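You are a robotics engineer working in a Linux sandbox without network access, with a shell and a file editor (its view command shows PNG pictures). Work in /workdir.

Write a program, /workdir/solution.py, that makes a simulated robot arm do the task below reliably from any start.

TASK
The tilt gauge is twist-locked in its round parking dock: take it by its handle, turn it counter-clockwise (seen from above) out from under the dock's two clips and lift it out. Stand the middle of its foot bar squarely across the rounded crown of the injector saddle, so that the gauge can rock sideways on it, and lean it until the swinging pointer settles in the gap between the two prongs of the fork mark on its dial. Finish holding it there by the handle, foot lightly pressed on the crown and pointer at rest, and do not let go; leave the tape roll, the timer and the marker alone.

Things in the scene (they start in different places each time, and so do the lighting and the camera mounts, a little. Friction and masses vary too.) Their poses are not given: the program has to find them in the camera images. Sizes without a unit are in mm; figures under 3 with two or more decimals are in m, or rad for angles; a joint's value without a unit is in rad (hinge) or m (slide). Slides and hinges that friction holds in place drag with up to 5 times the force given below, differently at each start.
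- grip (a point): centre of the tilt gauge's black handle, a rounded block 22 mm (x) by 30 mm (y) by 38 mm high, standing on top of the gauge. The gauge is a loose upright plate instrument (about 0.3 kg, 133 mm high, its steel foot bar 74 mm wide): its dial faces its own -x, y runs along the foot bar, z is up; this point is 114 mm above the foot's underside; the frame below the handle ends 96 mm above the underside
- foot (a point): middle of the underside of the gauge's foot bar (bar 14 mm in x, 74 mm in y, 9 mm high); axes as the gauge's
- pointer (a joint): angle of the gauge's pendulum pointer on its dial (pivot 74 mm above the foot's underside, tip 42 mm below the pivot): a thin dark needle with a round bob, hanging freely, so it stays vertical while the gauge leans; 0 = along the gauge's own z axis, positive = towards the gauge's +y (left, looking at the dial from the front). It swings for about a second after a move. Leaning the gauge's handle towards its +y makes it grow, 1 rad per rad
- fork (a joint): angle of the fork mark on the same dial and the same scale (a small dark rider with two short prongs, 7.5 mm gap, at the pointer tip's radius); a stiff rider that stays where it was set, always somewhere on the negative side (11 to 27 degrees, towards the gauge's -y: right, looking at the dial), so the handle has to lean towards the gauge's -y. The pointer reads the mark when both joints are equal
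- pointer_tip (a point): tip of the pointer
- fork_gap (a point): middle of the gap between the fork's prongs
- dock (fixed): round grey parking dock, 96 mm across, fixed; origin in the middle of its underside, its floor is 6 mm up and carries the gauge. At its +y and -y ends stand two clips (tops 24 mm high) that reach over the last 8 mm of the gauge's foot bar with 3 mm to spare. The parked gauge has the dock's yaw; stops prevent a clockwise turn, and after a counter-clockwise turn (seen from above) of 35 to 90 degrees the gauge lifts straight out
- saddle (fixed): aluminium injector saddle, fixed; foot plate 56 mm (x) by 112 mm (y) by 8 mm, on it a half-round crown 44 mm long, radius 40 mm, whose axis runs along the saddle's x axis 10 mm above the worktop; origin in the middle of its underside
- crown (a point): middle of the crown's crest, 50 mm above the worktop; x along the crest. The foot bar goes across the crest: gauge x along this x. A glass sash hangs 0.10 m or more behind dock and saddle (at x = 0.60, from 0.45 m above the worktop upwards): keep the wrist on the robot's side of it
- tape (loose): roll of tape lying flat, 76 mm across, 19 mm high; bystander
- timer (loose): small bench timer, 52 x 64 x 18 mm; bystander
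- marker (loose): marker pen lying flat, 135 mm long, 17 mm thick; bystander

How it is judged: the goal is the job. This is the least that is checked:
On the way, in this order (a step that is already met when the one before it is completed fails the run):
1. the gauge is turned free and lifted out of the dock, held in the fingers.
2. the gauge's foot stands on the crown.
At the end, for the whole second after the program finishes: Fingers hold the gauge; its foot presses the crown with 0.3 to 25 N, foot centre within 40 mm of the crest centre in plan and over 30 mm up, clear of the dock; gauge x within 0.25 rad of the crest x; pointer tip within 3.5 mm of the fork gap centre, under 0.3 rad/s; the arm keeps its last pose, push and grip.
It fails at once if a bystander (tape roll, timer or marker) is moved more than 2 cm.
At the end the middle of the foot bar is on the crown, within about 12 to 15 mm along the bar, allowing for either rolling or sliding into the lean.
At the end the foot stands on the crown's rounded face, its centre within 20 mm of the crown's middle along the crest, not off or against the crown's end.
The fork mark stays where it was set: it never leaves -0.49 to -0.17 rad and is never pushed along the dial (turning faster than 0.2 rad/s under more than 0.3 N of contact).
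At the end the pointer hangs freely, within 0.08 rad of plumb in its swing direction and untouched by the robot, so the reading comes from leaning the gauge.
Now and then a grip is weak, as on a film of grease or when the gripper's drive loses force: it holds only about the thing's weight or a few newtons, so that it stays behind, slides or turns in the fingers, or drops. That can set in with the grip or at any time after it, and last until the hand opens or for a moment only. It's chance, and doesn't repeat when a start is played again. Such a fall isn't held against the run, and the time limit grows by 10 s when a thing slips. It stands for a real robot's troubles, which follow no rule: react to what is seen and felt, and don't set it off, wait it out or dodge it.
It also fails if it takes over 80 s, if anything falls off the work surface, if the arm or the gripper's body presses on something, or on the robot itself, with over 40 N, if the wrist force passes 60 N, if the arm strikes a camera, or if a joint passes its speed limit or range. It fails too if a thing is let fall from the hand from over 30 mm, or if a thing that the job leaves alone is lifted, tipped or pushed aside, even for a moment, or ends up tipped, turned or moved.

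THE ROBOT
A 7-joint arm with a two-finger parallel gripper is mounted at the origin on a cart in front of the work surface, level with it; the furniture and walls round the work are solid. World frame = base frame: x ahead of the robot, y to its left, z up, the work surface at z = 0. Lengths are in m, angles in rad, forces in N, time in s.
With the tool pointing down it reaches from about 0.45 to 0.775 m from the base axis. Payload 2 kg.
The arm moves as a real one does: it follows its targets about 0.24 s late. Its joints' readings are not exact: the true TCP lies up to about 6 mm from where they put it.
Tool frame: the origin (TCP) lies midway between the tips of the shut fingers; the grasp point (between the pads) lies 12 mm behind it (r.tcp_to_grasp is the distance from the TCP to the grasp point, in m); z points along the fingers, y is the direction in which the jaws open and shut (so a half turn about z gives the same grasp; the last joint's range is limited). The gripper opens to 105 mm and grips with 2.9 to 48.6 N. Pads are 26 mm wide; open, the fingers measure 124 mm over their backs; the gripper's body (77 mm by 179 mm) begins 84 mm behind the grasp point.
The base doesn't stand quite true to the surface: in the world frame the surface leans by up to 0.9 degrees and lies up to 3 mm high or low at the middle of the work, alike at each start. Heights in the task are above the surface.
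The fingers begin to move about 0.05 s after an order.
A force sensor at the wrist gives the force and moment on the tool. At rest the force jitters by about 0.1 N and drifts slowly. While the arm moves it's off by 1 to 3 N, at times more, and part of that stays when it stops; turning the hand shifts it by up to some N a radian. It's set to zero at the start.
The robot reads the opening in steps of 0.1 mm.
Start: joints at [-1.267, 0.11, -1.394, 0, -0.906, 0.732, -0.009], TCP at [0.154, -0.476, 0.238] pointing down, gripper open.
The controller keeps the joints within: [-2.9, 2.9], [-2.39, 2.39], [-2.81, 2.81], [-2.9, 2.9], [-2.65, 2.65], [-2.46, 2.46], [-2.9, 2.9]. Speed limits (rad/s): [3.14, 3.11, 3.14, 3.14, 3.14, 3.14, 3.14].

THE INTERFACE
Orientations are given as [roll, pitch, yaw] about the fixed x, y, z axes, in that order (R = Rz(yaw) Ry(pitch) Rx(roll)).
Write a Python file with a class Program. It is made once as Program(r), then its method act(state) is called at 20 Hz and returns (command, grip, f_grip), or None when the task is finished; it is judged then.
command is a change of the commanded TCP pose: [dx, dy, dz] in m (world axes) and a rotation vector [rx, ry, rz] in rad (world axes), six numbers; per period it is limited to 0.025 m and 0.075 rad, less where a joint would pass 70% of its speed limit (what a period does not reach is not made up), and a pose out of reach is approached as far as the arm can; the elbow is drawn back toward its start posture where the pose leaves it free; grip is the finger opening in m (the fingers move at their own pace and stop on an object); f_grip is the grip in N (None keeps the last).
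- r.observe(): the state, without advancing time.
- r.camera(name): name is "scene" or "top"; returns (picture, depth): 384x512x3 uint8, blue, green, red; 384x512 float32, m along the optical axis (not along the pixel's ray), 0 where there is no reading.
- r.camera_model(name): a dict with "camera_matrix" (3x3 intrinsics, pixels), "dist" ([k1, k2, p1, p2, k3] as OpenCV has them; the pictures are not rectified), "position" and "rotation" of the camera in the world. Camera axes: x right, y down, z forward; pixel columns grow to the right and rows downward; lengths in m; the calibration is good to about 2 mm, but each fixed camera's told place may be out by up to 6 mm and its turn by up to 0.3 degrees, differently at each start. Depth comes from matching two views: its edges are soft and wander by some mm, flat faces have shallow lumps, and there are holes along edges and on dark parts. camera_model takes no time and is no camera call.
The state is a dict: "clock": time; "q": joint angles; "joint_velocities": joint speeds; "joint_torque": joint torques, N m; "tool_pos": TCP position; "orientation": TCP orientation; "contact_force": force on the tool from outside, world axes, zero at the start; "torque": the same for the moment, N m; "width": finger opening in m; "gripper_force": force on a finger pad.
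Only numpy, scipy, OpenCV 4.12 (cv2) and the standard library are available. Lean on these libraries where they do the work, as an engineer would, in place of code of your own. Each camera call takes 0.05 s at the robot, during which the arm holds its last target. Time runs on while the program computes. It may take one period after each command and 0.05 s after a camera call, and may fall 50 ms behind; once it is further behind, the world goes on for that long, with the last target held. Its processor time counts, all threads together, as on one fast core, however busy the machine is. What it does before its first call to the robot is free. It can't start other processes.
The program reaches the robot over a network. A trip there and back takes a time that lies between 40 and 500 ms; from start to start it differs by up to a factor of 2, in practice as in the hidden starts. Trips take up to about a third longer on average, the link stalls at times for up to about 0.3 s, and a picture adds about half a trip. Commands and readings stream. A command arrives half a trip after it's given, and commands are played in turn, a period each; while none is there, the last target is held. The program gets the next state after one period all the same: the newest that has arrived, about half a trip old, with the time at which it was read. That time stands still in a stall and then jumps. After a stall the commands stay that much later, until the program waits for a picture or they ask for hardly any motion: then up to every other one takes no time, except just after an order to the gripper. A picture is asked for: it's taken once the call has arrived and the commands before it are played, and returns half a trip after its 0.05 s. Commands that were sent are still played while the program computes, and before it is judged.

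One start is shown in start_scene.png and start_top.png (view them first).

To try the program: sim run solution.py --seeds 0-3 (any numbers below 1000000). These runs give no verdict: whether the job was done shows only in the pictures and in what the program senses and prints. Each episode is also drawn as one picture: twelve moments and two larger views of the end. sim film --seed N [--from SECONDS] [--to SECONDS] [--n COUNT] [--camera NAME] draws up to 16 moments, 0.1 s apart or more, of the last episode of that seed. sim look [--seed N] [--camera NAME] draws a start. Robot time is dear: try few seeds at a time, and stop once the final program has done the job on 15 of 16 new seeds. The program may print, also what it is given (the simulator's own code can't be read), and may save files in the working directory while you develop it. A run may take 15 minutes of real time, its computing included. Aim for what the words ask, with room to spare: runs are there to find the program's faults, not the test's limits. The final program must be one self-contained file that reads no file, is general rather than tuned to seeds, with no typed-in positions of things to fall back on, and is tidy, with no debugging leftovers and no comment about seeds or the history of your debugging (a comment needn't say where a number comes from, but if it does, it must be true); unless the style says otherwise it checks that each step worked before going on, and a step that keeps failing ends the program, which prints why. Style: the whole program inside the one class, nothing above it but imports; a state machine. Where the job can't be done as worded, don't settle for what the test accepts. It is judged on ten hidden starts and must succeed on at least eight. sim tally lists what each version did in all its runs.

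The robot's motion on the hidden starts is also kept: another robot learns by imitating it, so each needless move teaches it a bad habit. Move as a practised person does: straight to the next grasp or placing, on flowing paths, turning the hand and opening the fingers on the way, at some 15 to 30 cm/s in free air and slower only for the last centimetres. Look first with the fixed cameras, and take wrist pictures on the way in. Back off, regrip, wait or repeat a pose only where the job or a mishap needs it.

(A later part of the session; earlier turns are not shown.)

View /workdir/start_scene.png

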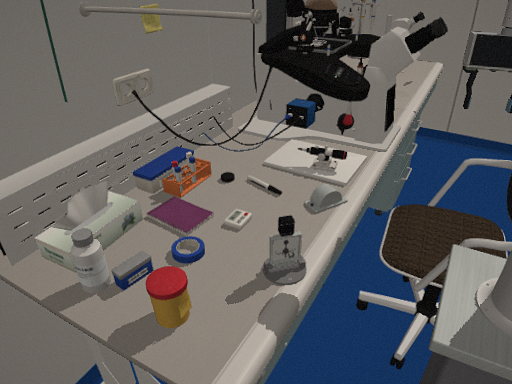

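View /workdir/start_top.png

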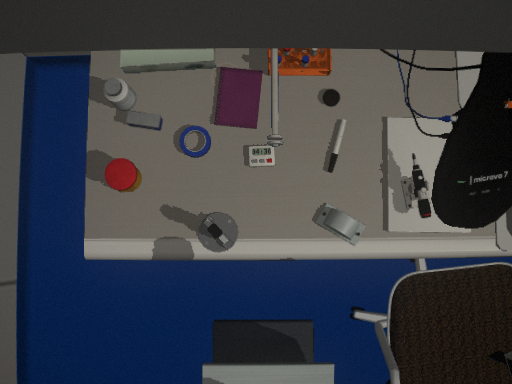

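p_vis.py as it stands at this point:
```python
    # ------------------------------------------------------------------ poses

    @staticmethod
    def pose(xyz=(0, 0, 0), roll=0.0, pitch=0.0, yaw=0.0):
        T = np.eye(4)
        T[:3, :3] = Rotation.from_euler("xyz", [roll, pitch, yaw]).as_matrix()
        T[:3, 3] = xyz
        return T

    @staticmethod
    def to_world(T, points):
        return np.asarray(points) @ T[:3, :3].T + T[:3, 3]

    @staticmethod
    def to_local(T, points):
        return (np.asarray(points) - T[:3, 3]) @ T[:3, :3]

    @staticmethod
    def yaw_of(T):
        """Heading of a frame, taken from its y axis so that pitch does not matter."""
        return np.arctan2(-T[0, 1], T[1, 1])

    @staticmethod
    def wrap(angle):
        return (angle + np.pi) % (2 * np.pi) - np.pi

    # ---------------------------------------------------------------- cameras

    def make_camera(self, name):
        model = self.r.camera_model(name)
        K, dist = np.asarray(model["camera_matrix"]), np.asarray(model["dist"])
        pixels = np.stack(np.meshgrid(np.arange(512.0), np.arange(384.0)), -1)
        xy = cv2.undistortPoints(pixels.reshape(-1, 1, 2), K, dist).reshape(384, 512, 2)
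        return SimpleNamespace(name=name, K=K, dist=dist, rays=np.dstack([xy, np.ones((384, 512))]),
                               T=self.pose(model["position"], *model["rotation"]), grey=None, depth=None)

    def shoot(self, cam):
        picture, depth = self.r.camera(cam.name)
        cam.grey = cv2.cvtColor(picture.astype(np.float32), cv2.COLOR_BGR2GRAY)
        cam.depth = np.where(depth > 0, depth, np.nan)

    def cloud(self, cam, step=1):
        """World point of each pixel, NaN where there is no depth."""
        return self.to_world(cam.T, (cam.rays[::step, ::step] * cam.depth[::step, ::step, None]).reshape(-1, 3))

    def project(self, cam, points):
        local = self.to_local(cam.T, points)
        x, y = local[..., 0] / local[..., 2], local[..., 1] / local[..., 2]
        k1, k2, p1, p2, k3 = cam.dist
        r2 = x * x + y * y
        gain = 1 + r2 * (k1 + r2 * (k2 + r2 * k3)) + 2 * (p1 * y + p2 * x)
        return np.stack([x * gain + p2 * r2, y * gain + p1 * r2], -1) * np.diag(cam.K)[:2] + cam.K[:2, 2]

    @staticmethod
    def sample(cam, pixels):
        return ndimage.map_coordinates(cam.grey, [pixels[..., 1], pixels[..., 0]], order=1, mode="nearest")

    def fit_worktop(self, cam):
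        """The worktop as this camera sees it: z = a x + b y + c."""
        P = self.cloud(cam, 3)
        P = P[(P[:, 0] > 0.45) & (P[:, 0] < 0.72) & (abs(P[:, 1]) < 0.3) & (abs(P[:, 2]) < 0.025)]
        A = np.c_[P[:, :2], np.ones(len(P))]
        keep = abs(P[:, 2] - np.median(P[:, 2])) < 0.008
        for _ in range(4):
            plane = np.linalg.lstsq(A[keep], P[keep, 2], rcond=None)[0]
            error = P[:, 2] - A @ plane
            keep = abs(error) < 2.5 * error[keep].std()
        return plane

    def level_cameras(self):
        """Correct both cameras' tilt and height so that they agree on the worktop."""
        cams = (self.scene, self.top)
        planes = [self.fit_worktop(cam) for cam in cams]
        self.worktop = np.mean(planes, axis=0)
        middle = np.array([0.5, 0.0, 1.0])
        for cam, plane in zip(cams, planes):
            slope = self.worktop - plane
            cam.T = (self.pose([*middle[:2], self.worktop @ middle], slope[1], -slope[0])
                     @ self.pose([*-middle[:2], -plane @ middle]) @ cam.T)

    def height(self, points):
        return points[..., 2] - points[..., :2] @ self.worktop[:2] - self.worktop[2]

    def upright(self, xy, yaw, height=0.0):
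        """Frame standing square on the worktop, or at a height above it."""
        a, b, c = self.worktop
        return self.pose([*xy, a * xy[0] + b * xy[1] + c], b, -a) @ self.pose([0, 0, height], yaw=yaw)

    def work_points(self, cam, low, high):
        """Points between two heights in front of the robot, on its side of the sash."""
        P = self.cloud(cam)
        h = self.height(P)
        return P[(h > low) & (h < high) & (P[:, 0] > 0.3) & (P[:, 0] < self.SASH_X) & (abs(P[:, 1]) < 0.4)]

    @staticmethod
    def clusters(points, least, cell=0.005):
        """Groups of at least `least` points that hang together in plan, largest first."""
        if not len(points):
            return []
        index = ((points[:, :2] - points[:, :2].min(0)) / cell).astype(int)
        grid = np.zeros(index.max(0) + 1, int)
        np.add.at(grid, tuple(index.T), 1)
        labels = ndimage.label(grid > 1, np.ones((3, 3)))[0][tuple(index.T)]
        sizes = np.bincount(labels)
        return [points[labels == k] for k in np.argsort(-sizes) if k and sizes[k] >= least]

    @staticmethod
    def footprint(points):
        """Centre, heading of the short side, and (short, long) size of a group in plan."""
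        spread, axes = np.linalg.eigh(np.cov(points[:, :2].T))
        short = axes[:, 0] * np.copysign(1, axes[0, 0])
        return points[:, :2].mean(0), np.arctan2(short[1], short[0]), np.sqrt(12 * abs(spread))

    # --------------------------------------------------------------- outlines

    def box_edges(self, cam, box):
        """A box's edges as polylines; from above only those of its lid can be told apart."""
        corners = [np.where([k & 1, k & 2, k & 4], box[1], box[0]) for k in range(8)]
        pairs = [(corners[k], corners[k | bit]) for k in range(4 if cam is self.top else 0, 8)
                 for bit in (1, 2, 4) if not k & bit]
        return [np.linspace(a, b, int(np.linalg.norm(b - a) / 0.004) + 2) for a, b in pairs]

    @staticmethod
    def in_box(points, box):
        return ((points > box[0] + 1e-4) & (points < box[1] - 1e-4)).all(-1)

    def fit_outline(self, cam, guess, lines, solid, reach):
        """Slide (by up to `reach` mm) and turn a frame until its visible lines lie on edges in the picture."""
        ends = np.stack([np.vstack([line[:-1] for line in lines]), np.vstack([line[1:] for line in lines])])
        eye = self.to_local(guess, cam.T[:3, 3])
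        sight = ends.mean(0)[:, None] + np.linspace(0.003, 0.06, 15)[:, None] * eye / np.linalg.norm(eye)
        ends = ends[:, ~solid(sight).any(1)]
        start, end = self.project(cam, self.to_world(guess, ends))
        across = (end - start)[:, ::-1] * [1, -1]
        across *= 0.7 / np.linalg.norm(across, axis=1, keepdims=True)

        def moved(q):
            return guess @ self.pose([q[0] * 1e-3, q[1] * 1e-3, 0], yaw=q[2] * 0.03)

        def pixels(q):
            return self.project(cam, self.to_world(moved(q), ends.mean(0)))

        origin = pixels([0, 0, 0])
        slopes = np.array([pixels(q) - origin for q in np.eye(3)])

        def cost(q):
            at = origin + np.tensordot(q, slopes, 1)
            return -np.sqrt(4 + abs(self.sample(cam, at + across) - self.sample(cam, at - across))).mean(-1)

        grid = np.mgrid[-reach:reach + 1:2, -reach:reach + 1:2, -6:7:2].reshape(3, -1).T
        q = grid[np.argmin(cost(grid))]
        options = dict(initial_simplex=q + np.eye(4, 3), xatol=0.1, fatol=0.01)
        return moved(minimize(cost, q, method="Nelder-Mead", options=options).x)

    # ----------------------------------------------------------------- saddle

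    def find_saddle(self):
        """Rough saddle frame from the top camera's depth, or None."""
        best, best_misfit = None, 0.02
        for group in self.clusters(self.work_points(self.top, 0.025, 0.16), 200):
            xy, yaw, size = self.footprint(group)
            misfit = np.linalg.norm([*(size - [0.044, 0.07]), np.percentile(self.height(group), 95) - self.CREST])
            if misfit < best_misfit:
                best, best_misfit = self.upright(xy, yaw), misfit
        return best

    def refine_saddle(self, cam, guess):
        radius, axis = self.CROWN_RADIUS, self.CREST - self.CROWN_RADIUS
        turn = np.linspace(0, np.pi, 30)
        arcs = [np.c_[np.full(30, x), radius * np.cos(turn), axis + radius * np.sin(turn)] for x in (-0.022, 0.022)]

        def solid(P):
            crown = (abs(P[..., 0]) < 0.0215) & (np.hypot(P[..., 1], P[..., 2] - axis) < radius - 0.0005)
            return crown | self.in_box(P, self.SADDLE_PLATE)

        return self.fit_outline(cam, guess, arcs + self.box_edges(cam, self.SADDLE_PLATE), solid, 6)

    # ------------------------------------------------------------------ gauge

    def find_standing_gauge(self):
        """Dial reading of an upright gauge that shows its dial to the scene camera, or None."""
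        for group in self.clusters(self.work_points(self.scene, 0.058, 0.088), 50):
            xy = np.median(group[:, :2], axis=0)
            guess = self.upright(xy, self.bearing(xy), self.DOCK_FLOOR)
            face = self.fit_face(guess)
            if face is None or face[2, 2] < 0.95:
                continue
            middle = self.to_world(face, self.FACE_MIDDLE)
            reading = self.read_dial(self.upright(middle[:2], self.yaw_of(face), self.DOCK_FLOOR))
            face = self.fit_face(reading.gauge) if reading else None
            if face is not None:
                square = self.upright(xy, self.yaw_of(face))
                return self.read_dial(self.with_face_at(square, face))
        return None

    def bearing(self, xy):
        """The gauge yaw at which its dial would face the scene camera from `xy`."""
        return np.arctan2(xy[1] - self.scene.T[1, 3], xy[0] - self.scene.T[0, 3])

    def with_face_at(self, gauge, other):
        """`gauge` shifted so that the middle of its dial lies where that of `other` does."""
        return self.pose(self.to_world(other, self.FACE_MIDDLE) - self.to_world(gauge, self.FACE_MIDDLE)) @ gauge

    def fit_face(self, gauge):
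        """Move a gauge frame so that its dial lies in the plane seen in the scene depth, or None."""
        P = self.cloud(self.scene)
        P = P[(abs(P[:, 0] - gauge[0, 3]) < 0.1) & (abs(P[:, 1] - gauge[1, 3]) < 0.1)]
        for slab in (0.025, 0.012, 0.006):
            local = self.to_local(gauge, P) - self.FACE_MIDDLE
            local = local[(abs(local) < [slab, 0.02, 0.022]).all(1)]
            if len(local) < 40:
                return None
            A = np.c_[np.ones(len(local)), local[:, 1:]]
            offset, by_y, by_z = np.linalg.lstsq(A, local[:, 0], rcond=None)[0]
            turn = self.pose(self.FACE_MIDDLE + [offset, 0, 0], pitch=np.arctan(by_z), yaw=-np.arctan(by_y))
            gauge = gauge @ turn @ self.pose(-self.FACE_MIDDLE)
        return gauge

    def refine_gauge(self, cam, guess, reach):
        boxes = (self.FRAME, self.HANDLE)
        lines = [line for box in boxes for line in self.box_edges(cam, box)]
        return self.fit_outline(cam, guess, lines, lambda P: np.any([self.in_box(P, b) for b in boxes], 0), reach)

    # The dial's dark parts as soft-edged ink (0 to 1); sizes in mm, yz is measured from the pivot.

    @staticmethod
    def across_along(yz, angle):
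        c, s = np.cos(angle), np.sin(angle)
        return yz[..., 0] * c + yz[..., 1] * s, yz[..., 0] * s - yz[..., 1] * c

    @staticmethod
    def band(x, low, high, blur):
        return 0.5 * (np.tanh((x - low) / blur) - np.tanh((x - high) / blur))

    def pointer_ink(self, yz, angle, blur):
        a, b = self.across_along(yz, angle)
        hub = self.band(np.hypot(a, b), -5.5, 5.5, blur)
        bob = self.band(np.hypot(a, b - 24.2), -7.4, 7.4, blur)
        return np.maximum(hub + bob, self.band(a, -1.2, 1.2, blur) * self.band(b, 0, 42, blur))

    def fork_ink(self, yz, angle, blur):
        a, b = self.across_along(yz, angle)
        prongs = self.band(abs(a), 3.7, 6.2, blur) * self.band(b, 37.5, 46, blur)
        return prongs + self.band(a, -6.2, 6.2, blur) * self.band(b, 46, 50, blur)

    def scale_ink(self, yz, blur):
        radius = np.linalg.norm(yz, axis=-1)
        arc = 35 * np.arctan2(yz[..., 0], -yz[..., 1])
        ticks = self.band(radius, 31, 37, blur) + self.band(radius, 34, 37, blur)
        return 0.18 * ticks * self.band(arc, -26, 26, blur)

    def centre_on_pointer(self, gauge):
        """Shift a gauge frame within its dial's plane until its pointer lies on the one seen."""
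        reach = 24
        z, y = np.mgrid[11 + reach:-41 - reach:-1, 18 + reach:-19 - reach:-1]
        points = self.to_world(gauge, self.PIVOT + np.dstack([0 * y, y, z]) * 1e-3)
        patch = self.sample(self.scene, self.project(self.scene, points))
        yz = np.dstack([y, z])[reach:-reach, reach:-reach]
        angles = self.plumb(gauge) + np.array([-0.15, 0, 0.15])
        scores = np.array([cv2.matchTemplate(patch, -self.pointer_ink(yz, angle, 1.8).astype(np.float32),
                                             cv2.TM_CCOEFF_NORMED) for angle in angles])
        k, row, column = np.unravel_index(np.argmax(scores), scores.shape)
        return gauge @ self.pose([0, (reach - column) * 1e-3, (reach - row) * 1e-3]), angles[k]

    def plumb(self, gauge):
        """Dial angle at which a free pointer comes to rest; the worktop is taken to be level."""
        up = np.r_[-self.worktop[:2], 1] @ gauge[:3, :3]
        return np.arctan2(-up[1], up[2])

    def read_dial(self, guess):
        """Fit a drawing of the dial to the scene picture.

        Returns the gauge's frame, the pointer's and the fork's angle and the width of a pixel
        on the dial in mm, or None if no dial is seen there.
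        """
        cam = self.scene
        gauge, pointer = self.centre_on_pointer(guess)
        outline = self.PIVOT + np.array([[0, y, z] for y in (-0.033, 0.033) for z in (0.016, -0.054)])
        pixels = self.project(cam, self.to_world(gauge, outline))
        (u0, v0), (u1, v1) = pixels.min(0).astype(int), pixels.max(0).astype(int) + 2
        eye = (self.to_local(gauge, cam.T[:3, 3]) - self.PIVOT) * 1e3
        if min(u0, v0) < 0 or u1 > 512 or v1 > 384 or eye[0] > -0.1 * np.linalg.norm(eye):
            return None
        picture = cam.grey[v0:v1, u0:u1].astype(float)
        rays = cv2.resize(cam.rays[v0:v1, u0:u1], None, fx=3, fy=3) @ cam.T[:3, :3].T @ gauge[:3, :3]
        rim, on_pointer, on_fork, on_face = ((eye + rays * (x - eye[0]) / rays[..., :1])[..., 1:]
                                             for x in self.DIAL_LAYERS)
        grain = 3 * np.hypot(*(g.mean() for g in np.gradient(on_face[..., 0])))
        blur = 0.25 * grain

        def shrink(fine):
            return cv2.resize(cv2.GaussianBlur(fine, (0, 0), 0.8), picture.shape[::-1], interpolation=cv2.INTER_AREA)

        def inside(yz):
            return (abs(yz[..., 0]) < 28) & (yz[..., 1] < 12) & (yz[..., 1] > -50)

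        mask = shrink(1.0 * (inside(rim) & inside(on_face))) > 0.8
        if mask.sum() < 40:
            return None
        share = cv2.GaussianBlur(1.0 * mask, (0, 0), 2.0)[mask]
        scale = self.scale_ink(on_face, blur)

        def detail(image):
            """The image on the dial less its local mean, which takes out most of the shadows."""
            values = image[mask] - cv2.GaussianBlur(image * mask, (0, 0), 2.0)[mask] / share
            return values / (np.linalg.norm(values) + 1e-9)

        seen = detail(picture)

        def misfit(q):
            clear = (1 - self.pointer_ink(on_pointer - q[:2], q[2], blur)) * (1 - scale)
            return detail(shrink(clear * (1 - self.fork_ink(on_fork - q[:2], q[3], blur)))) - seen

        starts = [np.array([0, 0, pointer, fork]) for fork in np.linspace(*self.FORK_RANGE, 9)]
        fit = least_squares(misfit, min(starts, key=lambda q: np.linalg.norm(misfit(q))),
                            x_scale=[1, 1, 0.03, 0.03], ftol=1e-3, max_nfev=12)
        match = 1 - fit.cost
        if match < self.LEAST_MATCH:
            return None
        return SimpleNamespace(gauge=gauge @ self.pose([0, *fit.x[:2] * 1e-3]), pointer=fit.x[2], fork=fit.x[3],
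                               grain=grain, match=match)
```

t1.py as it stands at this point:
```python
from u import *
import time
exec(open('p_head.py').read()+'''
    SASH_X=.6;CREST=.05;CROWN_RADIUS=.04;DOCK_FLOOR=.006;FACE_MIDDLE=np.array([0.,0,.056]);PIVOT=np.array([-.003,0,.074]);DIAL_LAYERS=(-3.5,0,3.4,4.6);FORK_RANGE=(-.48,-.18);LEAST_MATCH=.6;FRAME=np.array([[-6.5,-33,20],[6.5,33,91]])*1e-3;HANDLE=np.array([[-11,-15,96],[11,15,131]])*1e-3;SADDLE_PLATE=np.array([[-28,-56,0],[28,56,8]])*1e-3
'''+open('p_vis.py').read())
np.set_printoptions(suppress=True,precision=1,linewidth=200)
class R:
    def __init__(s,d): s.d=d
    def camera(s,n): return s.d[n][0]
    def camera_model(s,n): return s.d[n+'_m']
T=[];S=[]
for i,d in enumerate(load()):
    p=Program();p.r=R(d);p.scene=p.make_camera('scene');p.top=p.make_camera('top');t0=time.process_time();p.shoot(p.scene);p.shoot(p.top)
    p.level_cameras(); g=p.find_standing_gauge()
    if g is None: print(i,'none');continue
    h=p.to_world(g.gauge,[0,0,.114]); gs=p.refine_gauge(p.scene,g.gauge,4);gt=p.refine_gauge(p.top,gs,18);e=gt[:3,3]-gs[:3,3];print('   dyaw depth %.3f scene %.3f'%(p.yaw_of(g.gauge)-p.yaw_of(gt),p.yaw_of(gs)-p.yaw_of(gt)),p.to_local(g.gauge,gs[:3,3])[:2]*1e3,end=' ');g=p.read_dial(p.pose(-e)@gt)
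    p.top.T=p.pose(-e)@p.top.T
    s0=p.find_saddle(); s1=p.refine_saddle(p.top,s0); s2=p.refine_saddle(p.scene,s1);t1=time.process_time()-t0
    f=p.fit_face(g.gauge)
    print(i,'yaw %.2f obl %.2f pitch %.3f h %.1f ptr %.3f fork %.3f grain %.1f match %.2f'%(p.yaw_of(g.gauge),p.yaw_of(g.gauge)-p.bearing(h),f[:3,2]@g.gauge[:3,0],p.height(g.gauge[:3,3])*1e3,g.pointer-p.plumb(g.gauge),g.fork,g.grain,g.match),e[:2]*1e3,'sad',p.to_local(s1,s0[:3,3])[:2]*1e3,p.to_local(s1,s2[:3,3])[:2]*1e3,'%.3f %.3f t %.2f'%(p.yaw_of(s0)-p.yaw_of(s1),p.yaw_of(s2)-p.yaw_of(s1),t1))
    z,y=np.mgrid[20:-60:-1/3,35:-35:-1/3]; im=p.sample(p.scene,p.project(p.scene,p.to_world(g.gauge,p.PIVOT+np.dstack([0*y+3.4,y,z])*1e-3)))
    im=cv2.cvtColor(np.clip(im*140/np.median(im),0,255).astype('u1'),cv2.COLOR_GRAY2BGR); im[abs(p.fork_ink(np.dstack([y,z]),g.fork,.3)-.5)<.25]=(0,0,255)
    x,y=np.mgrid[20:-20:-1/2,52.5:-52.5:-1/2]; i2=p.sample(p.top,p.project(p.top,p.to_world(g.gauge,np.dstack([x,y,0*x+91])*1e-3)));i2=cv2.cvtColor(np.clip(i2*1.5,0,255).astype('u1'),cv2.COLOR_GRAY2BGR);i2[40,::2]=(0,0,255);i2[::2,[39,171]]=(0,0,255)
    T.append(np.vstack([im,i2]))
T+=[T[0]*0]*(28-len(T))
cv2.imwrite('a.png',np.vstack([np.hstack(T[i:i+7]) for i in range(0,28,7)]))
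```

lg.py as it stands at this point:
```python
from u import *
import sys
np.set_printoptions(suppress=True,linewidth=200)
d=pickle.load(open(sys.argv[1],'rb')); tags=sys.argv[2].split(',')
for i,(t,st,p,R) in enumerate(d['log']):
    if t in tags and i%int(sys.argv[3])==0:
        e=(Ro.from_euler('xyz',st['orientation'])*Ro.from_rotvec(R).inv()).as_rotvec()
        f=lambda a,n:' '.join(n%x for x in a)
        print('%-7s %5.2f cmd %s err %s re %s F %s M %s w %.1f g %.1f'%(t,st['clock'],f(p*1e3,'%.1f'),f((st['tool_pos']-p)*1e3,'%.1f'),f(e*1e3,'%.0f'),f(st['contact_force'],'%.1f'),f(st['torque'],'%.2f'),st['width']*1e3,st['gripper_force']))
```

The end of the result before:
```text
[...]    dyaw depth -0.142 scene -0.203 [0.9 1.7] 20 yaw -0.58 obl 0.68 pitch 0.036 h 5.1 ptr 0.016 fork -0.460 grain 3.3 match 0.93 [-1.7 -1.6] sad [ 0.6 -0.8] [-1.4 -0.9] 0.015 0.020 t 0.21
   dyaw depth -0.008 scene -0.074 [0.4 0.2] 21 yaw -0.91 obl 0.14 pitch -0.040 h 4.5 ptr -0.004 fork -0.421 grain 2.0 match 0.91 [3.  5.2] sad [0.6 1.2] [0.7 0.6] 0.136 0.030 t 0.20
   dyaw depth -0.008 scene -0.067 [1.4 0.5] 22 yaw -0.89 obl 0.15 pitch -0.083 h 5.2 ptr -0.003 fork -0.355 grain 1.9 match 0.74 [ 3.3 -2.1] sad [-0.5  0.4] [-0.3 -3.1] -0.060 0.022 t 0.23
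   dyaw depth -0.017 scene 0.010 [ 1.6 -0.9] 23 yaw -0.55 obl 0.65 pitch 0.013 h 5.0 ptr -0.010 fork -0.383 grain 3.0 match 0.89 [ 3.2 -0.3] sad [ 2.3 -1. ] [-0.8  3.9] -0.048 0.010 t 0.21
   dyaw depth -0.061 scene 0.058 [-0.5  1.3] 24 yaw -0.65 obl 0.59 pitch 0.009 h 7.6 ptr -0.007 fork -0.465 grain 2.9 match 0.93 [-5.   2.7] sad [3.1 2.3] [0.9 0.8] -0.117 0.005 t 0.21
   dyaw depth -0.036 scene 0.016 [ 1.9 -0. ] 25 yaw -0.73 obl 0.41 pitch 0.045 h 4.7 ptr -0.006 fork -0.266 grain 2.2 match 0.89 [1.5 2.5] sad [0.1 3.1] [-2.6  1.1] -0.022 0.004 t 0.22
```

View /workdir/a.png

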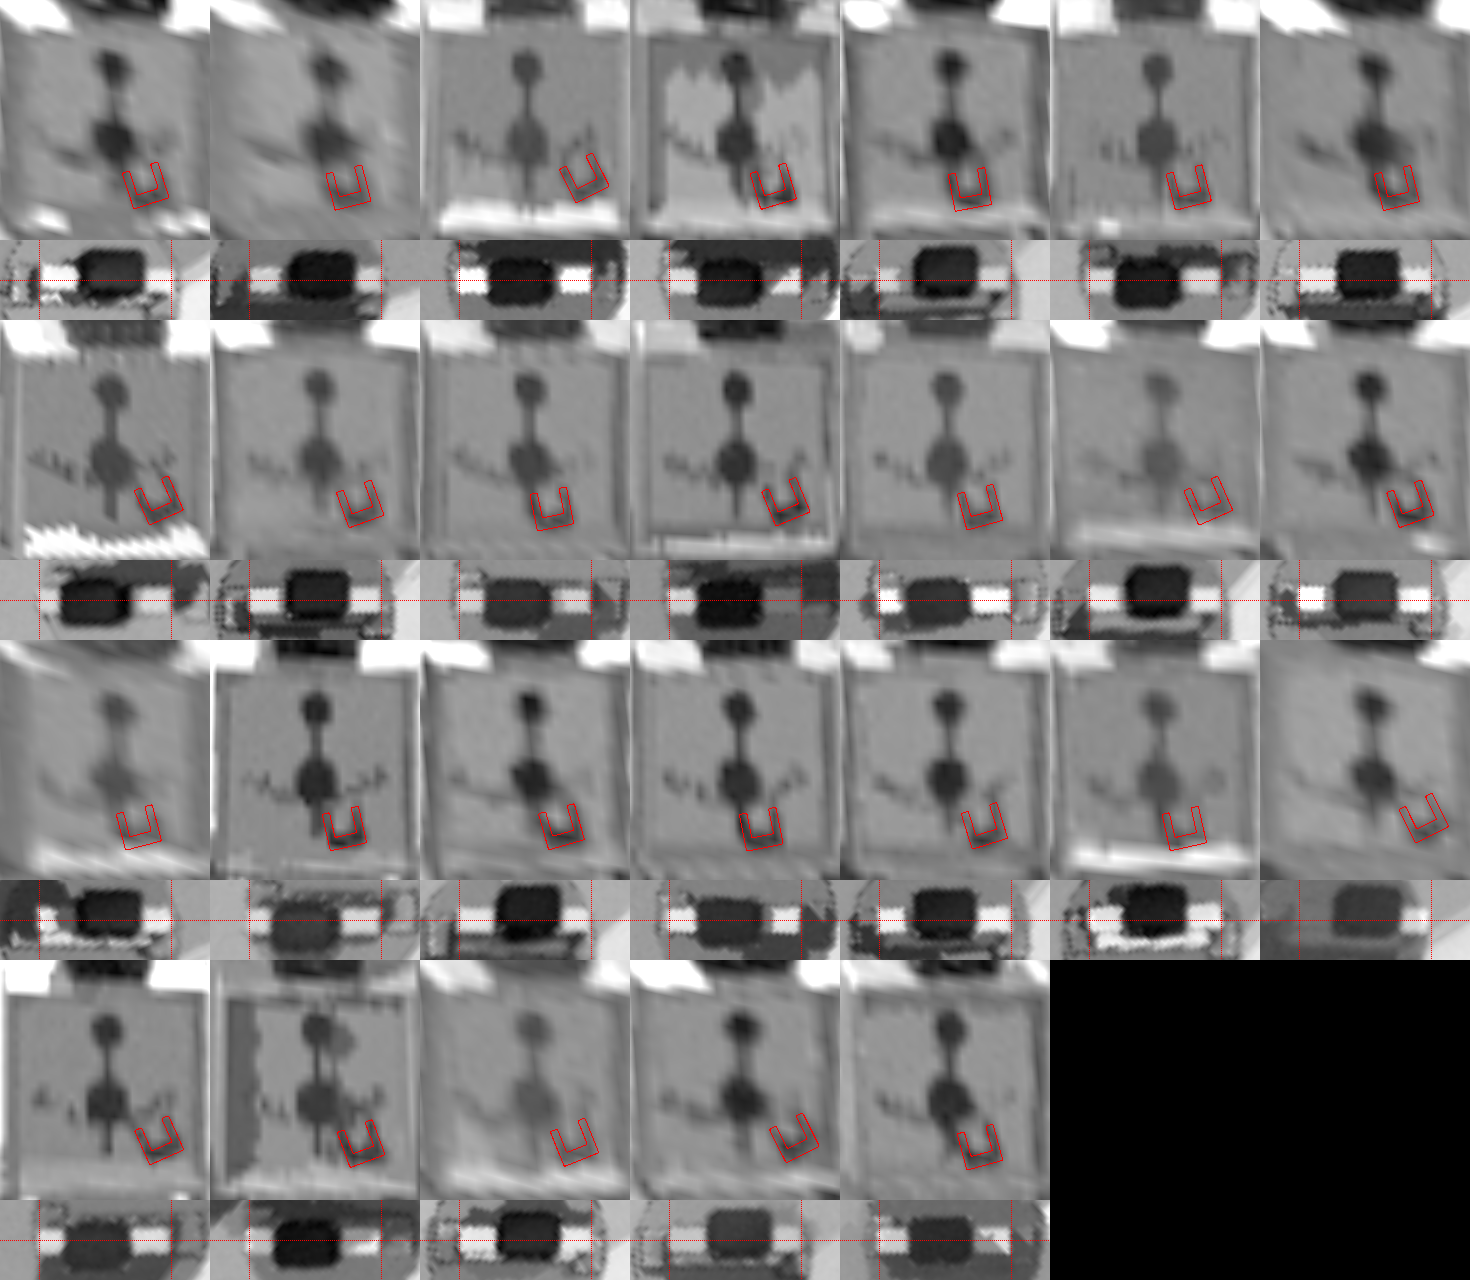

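```bash
cd /workdir; python3 - <<'E'
s=open('p_vis.py').read()
s=s.replace("(abs(yz[..., 0]) < 28) & (yz[..., 1] < 12) & (yz[..., 1] > -50)","(abs(yz[..., 0]) < 27.5) & (yz[..., 1] < 11) & (yz[..., 1] > -47)")
s=s.replace("        seen = detail(picture)","        seen = detail(np.minimum(picture, np.percentile(picture[mask], 80)))  # no glare from the rim")
open('p_vis.py','w').write(s)
s=open('t1.py').read()
a=s.index("gs=p.refine_gauge"); b=s.index("    p.top.T=")
s=s[:a]+'''gt=p.refine_gauge(p.top,g.gauge,18);e=gt[:3,3]-g.gauge[:3,3];g=p.read_dial(p.pose(-e)@gt)
    rs=np.random.RandomState(0);A=[p.read_dial(g.gauge@p.pose(rs.randn(3)*.004,0,*rs.randn(2)*.02)) for k in range(12)]
    print('spread %.3f %.3f'%(min(a.fork for a in A)-g.fork,max(a.fork for a in A)-g.fork),end=' ')
'''+s[b:]
open('t1.py','w').write(s)
E
OMP_NUM_THREADS=1 python3 t1.py | cut -c1-112
```

```text
spread -0.020 0.024 0 yaw -0.58 obl 0.69 pitch -0.063 h 6.6 ptr -0.018 fork -0.310 grain 3.2 match 0.93 [-2.1 -6
spread -0.031 0.042 1 yaw -0.38 obl 0.89 pitch -0.006 h 6.7 ptr 0.003 fork -0.255 grain 3.9 match 0.94 [-8.1  9.
spread -0.007 0.006 2 yaw -0.94 obl 0.16 pitch 0.007 h 5.9 ptr -0.012 fork -0.466 grain 2.0 match 0.91 [8.1 3.5]
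spread -0.003 0.003 3 yaw -0.89 obl 0.20 pitch 0.004 h 5.5 ptr 0.000 fork -0.293 grain 2.0 match 0.81 [ 6.1 -3.4
spread -0.014 0.013 4 yaw -0.80 obl 0.47 pitch 0.049 h 6.3 ptr -0.009 fork -0.183 grain 2.8 match 0.94 [-6.9  0.
spread -0.004 0.002 5 yaw -0.91 obl 0.18 pitch -0.055 h 6.3 ptr -0.002 fork -0.255 grain 2.0 match 0.92 [-3.7  1
spread -0.023 0.028 6 yaw -0.48 obl 0.74 pitch -0.024 h 5.3 ptr 0.012 fork -0.239 grain 3.3 match 0.93 [9.3 2.6]
spread -0.006 0.008 7 yaw -0.47 obl 0.52 pitch -0.015 h 4.6 ptr 0.005 fork -0.418 grain 2.1 match 0.88 [-6.   0.
spread -0.010 0.010 8 yaw -0.81 obl 0.40 pitch -0.016 h 6.7 ptr -0.006 fork -0.348 grain 2.6 match 0.94 [ 7.1 -0
spread -0.010 0.009 9 yaw -0.72 obl 0.40 pitch -0.044 h 6.0 ptr -0.004 fork -0.202 grain 2.2 match 0.95 [-5.8 -1
spread -0.007 0.004 10 yaw -0.93 obl 0.15 pitch -0.030 h 5.7 ptr -0.002 fork -0.394 grain 2.0 match 0.93 [-5.7  
spread -0.004 0.002 11 yaw -0.87 obl 0.21 pitch -0.009 h 5.7 ptr -0.001 fork -0.267 grain 2.1 match 0.93 [ 1.9 -
spread -0.010 0.009 12 yaw -0.83 obl 0.46 pitch 0.041 h 6.5 ptr -0.014 fork -0.413 grain 2.8 match 0.90 [0.8 4.7
spread -0.012 0.011 13 yaw -0.78 obl 0.46 pitch 0.056 h 6.7 ptr -0.002 fork -0.347 grain 2.6 match 0.95 [7.4 2.4
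spread -0.028 0.031 14 yaw -0.43 obl 0.81 pitch 0.028 h 7.6 ptr 0.005 fork -0.255 grain 3.5 match 0.93 [-2.2  1.
spread -0.004 0.003 15 yaw -0.92 obl 0.08 pitch 0.027 h 5.1 ptr -0.002 fork -0.222 grain 1.9 match 0.91 [-0.4  8
spread -0.014 0.011 16 yaw -0.74 obl 0.51 pitch -0.029 h 7.8 ptr -0.021 fork -0.274 grain 2.9 match 0.94 [ -2.8 
spread -0.009 0.010 17 yaw -0.73 obl 0.37 pitch 0.042 h 5.7 ptr -0.003 fork -0.199 grain 2.2 match 0.94 [-9.5 -2
spread -0.008 0.009 18 yaw -0.91 obl 0.32 pitch -0.034 h 6.6 ptr -0.001 fork -0.302 grain 2.5 match 0.94 [5.8 5.
spread -0.006 0.010 19 yaw -0.90 obl 0.34 pitch -0.009 h 5.4 ptr 0.001 fork -0.225 grain 2.6 match 0.92 [3.6 8.5
spread -0.015 0.017 20 yaw -0.58 obl 0.68 pitch 0.034 h 6.1 ptr 0.010 fork -0.460 grain 3.3 match 0.94 [-0.  -1.
spread -0.008 0.007 21 yaw -0.91 obl 0.14 pitch -0.043 h 4.8 ptr -0.004 fork -0.420 grain 2.0 match 0.92 [3.3 5.
spread -0.009 0.004 22 yaw -0.89 obl 0.14 pitch -0.087 h 6.6 ptr -0.003 fork -0.354 grain 1.9 match 0.76 [ 5.  -
spread -0.019 0.021 23 yaw -0.55 obl 0.66 pitch 0.013 h 6.2 ptr -0.011 fork -0.387 grain 3.0 match 0.92 [ 4.1 -1
spread -0.015 0.007 24 yaw -0.65 obl 0.59 pitch 0.013 h 7.3 ptr -0.006 fork -0.462 grain 2.9 match 0.94 [-4.6  4
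spread -0.009 0.011 25 yaw -0.73 obl 0.41 pitch 0.051 h 6.3 ptr -0.004 fork -0.263 grain 2.2 match 0.90 [2.9 1.2
```

```bash
cd /workdir; cat > p_main.py <<'E'
    """Unlock the tilt gauge, stand it on the saddle's crown and lean it to its fork mark.

    A state machine: each state_* method is a generator that yields once per control period
    and returns the name of the next state. Frames are 4x4 matrices; the gauge's frame has
    its origin under the middle of the foot bar.
    """

    # Gauge, dock and saddle (m, rad); boxes are (low corner, high corner).
    HANDLE = np.array([[-11, -15, 96], [11, 15, 131]]) * 1e-3
    FRAME = np.array([[-6.5, -33, 20], [6.5, 33, 91]]) * 1e-3
    GRIP_POINT = np.array([0, 0, 0.115])
    HANDLE_WIDTH = 0.030
    FACE_MIDDLE = np.array([0, 0, 0.056])
    PIVOT = np.array([-0.003, 0, 0.074])
    DIAL_LAYERS = (-3.5, 0.0, 3.4, 4.6)  # rim, pointer, fork, face: mm behind the pointer
    FORK_RANGE = (-0.48, -0.18)
    DOCK_FLOOR = 0.006
    SADDLE_PLATE = np.array([[-28, -56, 0], [28, 56, 8]]) * 1e-3
    CROWN_RADIUS = 0.040
    CREST = 0.050
    SASH_X = 0.60

    # Gripper body and wrist in the tool frame.
    HAND_BOXES = np.array([[[-39, -90, -190], [39, 90, -96]], [[-55, -55, -400], [55, 55, -190]]]) * 1e-3

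    PERIOD = 0.05
    OPENING = 0.066
    GRIP_FORCE = 40.0
    TWIST = 1.0
    HOVER = 0.020
    PRESS = 5.0
    LEAST_MATCH = 0.6
    MOST_VISITS = 4

    def __init__(self, r):
        self.r = r
        self.scene, self.top = self.make_camera("scene"), self.make_camera("top")
        self.now = None           # newest robot state
        self.target = None        # commanded TCP frame
        self.opening = 0.105
        self.path = []            # TCP frames still to be commanded
        self.worktop = None
        self.saddle = None
        self.obstacles = None
        self.gauge = None         # where the gauge stands to be picked up
        self.hold = None          # TCP frame in the gauge's frame
        self.marks = []           # readings of the fork: (angle, standard error)
        self.free_force = None    # wrist force with the gauge hanging free
        self.lean = 0.0
        self.sink = 0.0           # how far the foot is commanded into the crown
        self.visits = {}
        self.running = self.state_survey()

    def act(self, state):
        self.now = state
        if self.target is None:
            self.target = self.tool()
        before = self.target
        while True:
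            try:
                next(self.running)
                break
            except StopIteration as finished:
                if not self.enter(finished.value):
                    return None
        turn = Rotation.from_matrix(self.target[:3, :3] @ before[:3, :3].T).as_rotvec()
        return np.r_[self.target[:3, 3] - before[:3, 3], turn], self.opening, self.GRIP_FORCE

    def enter(self, name):
        """Switch to a state; False when the program is over."""
        if name in ("done", "failed"):
            return False
        self.visits[name] = self.visits.get(name, 0) + 1
        if self.visits[name] > self.MOST_VISITS:
            return self.enter(self.because(f"step '{name}' has been tried {self.MOST_VISITS} times", "failed"))
        self.running = getattr(self, "state_" + name)()
        return True

    def because(self, reason, name):
        print(f"{self.now['clock']:.1f} s: {reason} -> {name}")
        return name

    # ----------------------------------------------------------------- states

    def state_survey(self):
        """Find worktop, gauge and saddle in both cameras, and read the fork mark."""
        self.shoot(self.scene)
        self.shoot(self.top)
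        self.level_cameras()
        reading, saddle = self.find_standing_gauge(), self.find_saddle()
        if reading is None or saddle is None:
            yield
            return self.because("gauge or saddle not found", "survey")

        # The cameras' places are each a little out: split their disagreement about the gauge.
        from_top = self.refine_gauge(self.top, reading.gauge, 18)
        half = (from_top[:3, 3] - reading.gauge[:3, 3]) / 2
        self.scene.T, self.top.T = self.pose(half) @ self.scene.T, self.pose(-half) @ self.top.T
        self.gauge = self.upright((from_top[:3, 3] - half)[:2], self.yaw_of(from_top), self.DOCK_FLOOR)
        self.note_mark(self.read_dial(self.gauge) or reading)

        from_top = self.refine_saddle(self.top, self.pose(-half) @ saddle)
        from_side = self.refine_saddle(self.scene, from_top)
        self.saddle = self.upright(from_side[:2, 3], (self.yaw_of(from_top) + self.yaw_of(from_side)) / 2)

        P = self.cloud(self.scene, 2)
        self.obstacles = P[(P[:, 2] > 0.16) & (np.linalg.norm(P[:, :2] - self.saddle[:2, 3], axis=1) < 0.3)]
        self.hold = self.choose_hold()
        return "reach"

    def state_reach(self):
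        """Swing over to the handle and come down on it along the fingers."""
        grasp = self.gauge @ self.hold
        above = [grasp @ self.pose([0, 0, -back]) for back in (0.085, 0.04)]
        self.opening = self.OPENING
        self.plan(self.swing(self.target, above[0]) + above + [grasp])
        while self.path:
            yield self.advance()
            if np.linalg.norm(self.now["contact_force"]) > 20:
                return self.because("touched something on the way to the handle", "regain")
        yield from self.wait(0.15)
        return "grip"

    def state_grip(self):
        self.opening = 0.0
        for _ in range(50):
            yield
            if self.holding() or self.lost():
                break
        if not self.holding():
            return self.because("the handle is not between the fingers", "regain")
        return "unlock"

    def state_unlock(self):
        """Turn the foot out from under the clips and lift; the same path goes on to the saddle."""
        steps = ((0.001, 0.5), (0.001, 0.85), (0.002, 1), (0.03, 1), (0.07, 1))
        out = [self.gauge @ self.pose([0, 0, z], yaw=self.TWIST * share) @ self.hold for z, share in steps]
        self.plan(out + self.way_to_saddle())
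        while self.path and self.height(self.held()[:3, 3]) < 0.035:
            yield self.advance()
            if self.lost():
                return self.because("the gauge stayed behind", "regain")
            if np.linalg.norm(self.now["contact_force"]) > 35:
                return self.because("the gauge jams in the dock", "regain")
        return "carry"

    def state_carry(self):
        while self.path:
            yield self.advance()
            if self.lost():
                return self.because("the gauge slipped out of the fingers", "regain")
        yield from self.wait(0.4)
        return "sight"

    def state_sight(self):
        """Just above the crown: see how the gauge sits in the fingers, and read the mark again."""
        self.shoot(self.scene)
        yield
        reading = self.read_held_dial()
        if self.lost():
            return self.because("the gauge slipped out of the fingers", "regain")
        if reading is None:
            return self.because("the dial is not seen above the saddle", "sight")
        self.note_mark(reading)

        # The jaws centre the gauge, so an offset along them is the camera's and holds for the saddle too.
        shift = self.pose(-self.to_local(self.held(), reading.gauge[:3, 3])[1] * reading.gauge[:3, 1])
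        self.scene.T, self.saddle = shift @ self.scene.T, shift @ self.saddle
        self.hold = np.linalg.inv(shift @ reading.gauge) @ self.tool()
        self.free_force = self.now["contact_force"]
        return "seat"

    def state_seat(self):
        """Lower the middle of the foot onto the crest until the wrist feels it."""
        self.lean, self.sink = 0.0, -0.003
        self.plan([self.on_crown(0, self.sink) @ self.hold])
        while self.path:
            yield self.advance()
        while self.pressure() < 2.5:
            if self.lost():
                return self.because("the gauge slipped out of the fingers", "regain")
            if self.sink > 0.015:
                return self.because("the foot does not meet the crown", "failed")
            self.sink += 0.005 * self.PERIOD
            self.target = self.on_crown(0, self.sink) @ self.hold
            yield
        # The arm lags its target: take back what it has not yet travelled.
        self.sink = min(self.sink, self.CREST - self.to_local(self.saddle, self.held()[:3, 3])[2] + 0.0008)
        return "lean"

    def state_lean(self):
        """Rock over to the mark under a light press, and let the pointer come to rest."""
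        start, change = self.lean, -self.mark() - self.lean
        count = int((0.6 + 4.0 * abs(change)) / self.PERIOD)
        for k in range(1, count + 25):
            s = min(k / count, 1)
            self.lean = start + change * s ** 3 * (10 - 15 * s + 6 * s * s)
            yield self.press()
            if self.lost():
                return self.because("the gauge slipped out of the fingers", "regain")
        return "verify"

    def state_verify(self):
        self.shoot(self.scene)
        yield
        reading = self.read_held_dial()
        if reading:
            self.note_mark(reading)
        if abs(self.lean + self.mark()) > 0.02:
            return self.because("the pointer is beside the mark", "lean")
        return "done"

    def state_regain(self):
        yield from self.wait(1.5)
        self.shoot(self.scene)
        self.shoot(self.top)
        return "failed"

    # ------------------------------------------------------------ what is felt

    def tool(self):
        return self.pose(self.now["tool_pos"], *self.now["orientation"])

    def held(self):
        """The held gauge's frame according to the arm."""
        return self.tool() @ np.linalg.inv(self.hold)

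    def holding(self):
        return abs(self.now["width"] - self.HANDLE_WIDTH) < 0.003 and self.now["gripper_force"] > 1

    def lost(self):
        return self.now["width"] < 0.02

    def pressure(self):
        return (self.now["contact_force"] - self.free_force) @ self.held()[:3, 2]

    def note_mark(self, reading):
        self.marks.append((reading.fork, reading.error))

    def mark(self):
        angles, errors = np.transpose(self.marks)
        return np.average(angles, weights=errors ** -2)

    # ----------------------------------------------------------------- motion

    def wait(self, seconds):
        for _ in range(round(seconds / self.PERIOD)):
            yield

    def advance(self):
        self.target = self.path.pop(0)

    def plan(self, frames, speed=0.28, acceleration=0.5):
        """Fill self.path with one smooth move that rounds the corners at `frames` and ends on the last."""
        lever = 0.22  # metres of travel that count as much as a radian of turn
        frames = np.array([self.target] + frames)
        base = Rotation.from_matrix(self.target[:3, :3])
        corners = np.c_[frames[:, :3, 3], lever * (Rotation.from_matrix(frames[:, :3, :3]) * base.inv()).as_rotvec()]
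        degree = min(2, len(frames) - 1)
        knots = np.r_[[0] * degree, np.linspace(0, 1, len(frames) - degree + 1), [1] * degree]
        curve = BSpline(knots, corners, degree)(np.linspace(0, 1, 200))
        chords = np.diff(curve, axis=0)
        lengths = np.linalg.norm(chords, axis=1) + 1e-9
        bend = np.linalg.norm(np.diff(chords / lengths[:, None], axis=0), axis=1) / lengths[1:]
        squares = np.r_[0, np.minimum(speed ** 2, 2 * acceleration / (bend + 1e-9)), 0]
        along = np.r_[0, np.cumsum(lengths)]
        speeds = np.sqrt((squares + 2 * acceleration * abs(along - along[:, None])).min(1))
        times = np.r_[0, np.cumsum(2 * lengths / (speeds[:-1] + speeds[1:]))]
        ticks = np.linspace(0, times[-1], int(times[-1] / self.PERIOD) + 2)[1:]
        points = np.transpose([np.interp(ticks, times, column) for column in curve.T])
        path = np.tile(np.eye(4), (len(points), 1, 1))
        path[:, :3, 3] = points[:, :3]
        path[:, :3, :3] = (Rotation.from_rotvec(points[:, 3:] / lever) * base).as_matrix()
        self.path = list(path)

    def swing(self, start, end):
        """Frames between two, on an arc about the base so that the arm need not fold up."""
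        polar = np.array([[np.hypot(*T[:2, 3]), np.arctan2(T[1, 3], T[0, 3]), T[2, 3]] for T in (start, end)])
        turn = Rotation.from_matrix(end[:3, :3] @ start[:3, :3].T).as_rotvec()
        frames = []
        for s in np.linspace(0, 1, int(abs(polar[1, 1] - polar[0, 1]) / 0.45) + 2)[1:-1]:
            radius, angle, z = polar[0] + s * (polar[1] - polar[0])
            T = self.pose([radius * np.cos(angle), radius * np.sin(angle), z])
            T[:3, :3] = Rotation.from_rotvec(s * turn).as_matrix() @ start[:3, :3]
            frames.append(T)
        return frames

    def hold_at(self, tilt):
        """Jaws on the handle's narrow sides, the hand tilted from the gauge's z towards its dial."""
        return (self.pose(self.GRIP_POINT, pitch=-tilt)
                @ self.pose([0, 0, -abs(self.r.tcp_to_grasp)], pitch=np.pi))

    def choose_hold(self):
        """The least tilted hold that keeps the hand clear of the furniture at full lean."""
        leaning = self.on_crown(0.04 - self.mark(), 0)
        holds = [self.hold_at(tilt) for tilt in np.linspace(0, 0.5, 6)]
        return max(holds, key=lambda hold: min(self.clearance(leaning @ hold), 0.025))

    def clearance(self, tool):
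        """Distance from the hand to the obstacles, ignoring a few stray points."""
        local = self.to_local(tool, self.obstacles)
        gaps = np.min([np.linalg.norm(local - np.clip(local, *box), axis=1) for box in self.HAND_BOXES], axis=0)
        return np.sort(gaps)[2] if len(gaps) > 2 else np.inf

    def way_to_saddle(self):
        """Last frames of the carry: over the crest, the dial turned just enough to be legible."""
        xy = self.saddle[:2, 3]
        yaw = np.clip(self.yaw_of(self.saddle), self.bearing(xy) - 0.8, self.bearing(xy) + 0.8)
        return [self.upright(xy, yaw, self.CREST + self.HOVER + extra) @ self.hold for extra in (0.015, 0)]

    def on_crown(self, lean, sink):
        """Gauge frame on the crown. The bar half rolls and half slides into the lean,
        which keeps its middle near both the crest and the line of contact."""
        return (self.saddle @ self.pose([0, 0, self.CREST - self.CROWN_RADIUS], roll=lean)
                @ self.pose([0, 0.5 * self.CROWN_RADIUS * lean, self.CROWN_RADIUS - sink]))

    def press(self):
        """One period of force control along the gauge's own z axis."""
        self.sink += np.clip(0.00015 * (self.PRESS - self.pressure()), -0.005, 0.002) * self.PERIOD
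        self.target = self.on_crown(self.lean, self.sink) @ self.hold

E
python3 - <<'E'
s=open('p_vis.py').read()
s=s.replace("grain=grain, match=match)","error=0.003 * grain + 0.015 * abs(eye[1] / eye[0]), match=match)")
s=s.replace('''    def bearing(''','''    def read_held_dial(self):
        expected = self.held()
        face = self.fit_face(expected)
        return self.read_dial(expected if face is None else self.with_face_at(expected, face))

    def bearing(''')
open('p_vis.py','w').write(s)
E
cat > p_dev.py <<'E'

import pickle, time
Base = Program
class Program(Base):
    def __init__(s, r):
        s.log=[]; s.pics=[]; s.tag='survey'; s.seq=[]; s.held_read=False
        super().__init__(r); s.id='%d'%(abs(s.scene.T[0,3])*1e9%1e6)
    def enter(s,n):
        s.tag=n; s.seq.append('%s %.1f'%(n,s.now['clock'])); return super().enter(n)
    def shoot(s,c):
        super().shoot(c); s.pics.append((s.tag,c.name,c.grey,c.depth,c.T.copy(),s.r.observe(),s.hold))
    def choose_hold(s):
        h=super().choose_hold(); print('dock',s.gauge[:2,3].round(3),'%.2f'%s.yaw_of(s.gauge),'saddle',s.saddle[:2,3].round(3),'%.2f tilt %.2f mark %.3f+-%.3f'%(s.yaw_of(s.saddle),np.arcsin(h[0,2]),*s.marks[-1])); return h
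    def read_held_dial(s,*a):
        g=super().read_held_dial(*a); H=s.held()
        if g is None: print(s.tag,'no reading')
        else: print(s.tag,'fork %.3f+-%.3f ptr %.3f plumb %.3f match %.2f'%(g.fork,g.error,g.pointer,s.plumb(H),g.match),'off',(s.to_local(H,g.gauge[:3,3])*1e3).round(1),'pitch %.2f'%(g.gauge[:3,2]@H[:3,0]),'axis in gauge',(s.to_local(g.gauge,s.to_world(s.saddle,[0,0,.01]))*1e3).round(1))
        return g
    def act(s,st):
        o=super().act(st)
        s.log.append((s.tag,st,s.target[:3,3].copy(),Rotation.from_matrix(s.target[:3,:3]).as_rotvec(),s.lean,s.sink,s.pressure() if s.free_force is not None else 0))
        if o is None:
            P=[l[6] for l in s.log if l[0] in('lean','verify')] or [0]; G=[l[1]['gripper_force'] for l in s.log if l[0] in('carry','seat','lean')] or [0]
            print('id',s.id,', '.join(s.seq)); print('press min %.1f max %.1f end %.1f sink %.1f gripmin %.1f track %.1f'%(min(P),max(P),P[-1],s.sink*1e3,min(G),1e3*np.linalg.norm(s.target[:3,3]-st['tool_pos'])),'q',st['q'].round(2))
            pickle.dump(dict(log=s.log,pics=s.pics,saddle=s.saddle,worktop=s.worktop,gauge=s.gauge),open('d/x_%s.pkl'%s.id,'wb'))
        return o
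E
cat > mk.sh <<'E'
cat p_head.py p_main.py p_vis.py > solution.py; cat solution.py p_dev.py > dev.py
E
sed -i 's/for i,(t,st,p,R) in/for i,(t,st,p,R,le,si,pr) in/; s/g %.1f'"'"'%(/g %.1f le %.3f si %.2f P %.1f'"'"'%(/; s/st\[.gripper_force.\]))/st["gripper_force"],le,si*1e3,pr))/' lg.py
sh mk.sh; sim run dev.py --seeds 0-3
```

```text
seed 0: ran (16.05 s, 0.27 s of it while the program computed)
  peaks (forces smoothed over 0.04 s; joint_speed as a share of its limit): {'wrist_N': 16.2, 'joint_speed': 0.39}
  printed:
    dock [0.483 0.142] -0.93 saddle [ 0.486 -0.073] -0.16 tilt 0.00 mark -0.465+-0.008
    sight fork -0.464+-0.025 ptr 0.016 plumb -0.000 match 0.92 off [-0.9 -2.5 -0.2] pitch 0.00 axis in gauge [  0.8   2.2 -60.6]
    verify fork -0.459+-0.049 ptr -0.439 plumb -0.465 match 0.93 off [-1.2 -2.8  0.2] pitch -0.00 axis in gauge [  1.2  -6.6 -43.5]
    id 730799 reach 0.0, grip 4.8, unlock 5.3, carry 7.1, sight 8.5, seat 8.9, lean 10.5, verify 14.2, done 14.6
    press min -0.1 max 20.8 end -0.0 sink -2.5 gripmin 39.8 track 0.8 q [-0.61  0.3  -1.49  0.41 -0.88  0.71 -0.49]
seed 1: ran (15.36 s, 0.23 s of it while the program computed)
  peaks (forces smoothed over 0.04 s; joint_speed as a share of its limit): {'wrist_N': 20.09, 'joint_speed': 0.39}
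  printed:
    dock [ 0.476 -0.138] -0.38 saddle [0.48  0.256] -0.35 tilt 0.00 mark -0.255+-0.030
    sight fork -0.250+-0.019 ptr 0.002 plumb 0.001 match 0.89 off [-0.9  3.3  1.5] pitch -0.00 axis in gauge [  0.8  -2.2 -62.3]
    verify fork -0.248+-0.025 ptr -0.247 plumb -0.252 match 0.92 off [ 0.8 -0.7 -0.3] pitch -0.00 axis in gauge [ -1.2  -4.3 -42.2]
    id 930158 reach 0.0, grip 4.0, unlock 4.5, carry 6.4, sight 8.6, seat 9.1, lean 10.6, verify 13.3, done 13.8
    press min 0.3 max 23.5 end 0.3 sink -1.6 gripmin 39.9 track 0.9 q [ 0.26  0.07 -1.68  0.23 -0.79  0.47  0.56]
seed 2: ran (15.81 s, 0.23 s of it while the program computed)
  peaks (forces smoothed over 0.04 s; joint_speed as a share of its limit): {'wrist_N': 17.19, 'joint_speed': 0.39}
  printed:
    dock [0.476 0.15 ] -0.89 saddle [ 0.483 -0.094] -0.58 tilt 0.00 mark -0.293+-0.009
    sight fork -0.318+-0.020 ptr -0.015 plumb -0.001 match 0.91 off [ 1.3  2.3 -0.6] pitch 0.00 axis in gauge [ -2.5  -2.9 -61.1]
    verify fork -0.318+-0.024 ptr -0.301 plumb -0.297 match 0.91 off [ 0.6 -2.3 -0.9] pitch -0.00 axis in gauge [ -1.1  -3.6 -41.9]
    id 159367 reach 0.0, grip 4.9, unlock 5.5, carry 7.4, sight 8.9, seat 9.4, lean 10.8, verify 13.8, done 14.3
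    press min -0.5 max 20.3 end -0.3 sink -1.8 gripmin 39.2 track 1.0 q [-0.54  0.07 -1.68  0.3  -0.86  0.55 -0.01]
seed 3: ran (14.76 s, 0.25 s of it while the program computed)
  peaks (forces smoothed over 0.04 s; joint_speed as a share of its limit): {'wrist_N': 19.34, 'joint_speed': 0.39}
  printed:
    dock [ 0.471 -0.14 ] -0.57 saddle [0.47  0.137] -0.50 tilt 0.00 mark -0.311+-0.022
    sight fork -0.313+-0.018 ptr 0.005 plumb -0.000 match 0.93 off [-0.7  0.2 -1.3] pitch -0.00 axis in gauge [ -0.5   0.2 -60.3]
    verify fork -0.315+-0.023 ptr -0.322 plumb -0.312 match 0.94 off [ 0.2  1.4 -0.2] pitch -0.00 axis in gauge [ -0.5  -7.5 -41.3]
    id 758216 reach 0.0, grip 3.8, unlock 4.3, carry 6.1, sight 7.9, seat 8.3, lean 9.9, verify 12.9, done 13.3
    press min -0.3 max 22.6 end -0.1 sink -0.7 gripmin 39.9 track 0.8 q [-0.04 -0.09 -1.83  0.29 -0.84  0.44  0.4 ]
seed 0 drawn, picture: /workdir/pics/film_32_0.png
seed 1 drawn, picture: /workdir/pics/film_32_1.png
seed 2 drawn, picture: /workdir/pics/film_32_2.png
seed 3 drawn, picture: /workdir/pics/film_32_3.png
4 run
```

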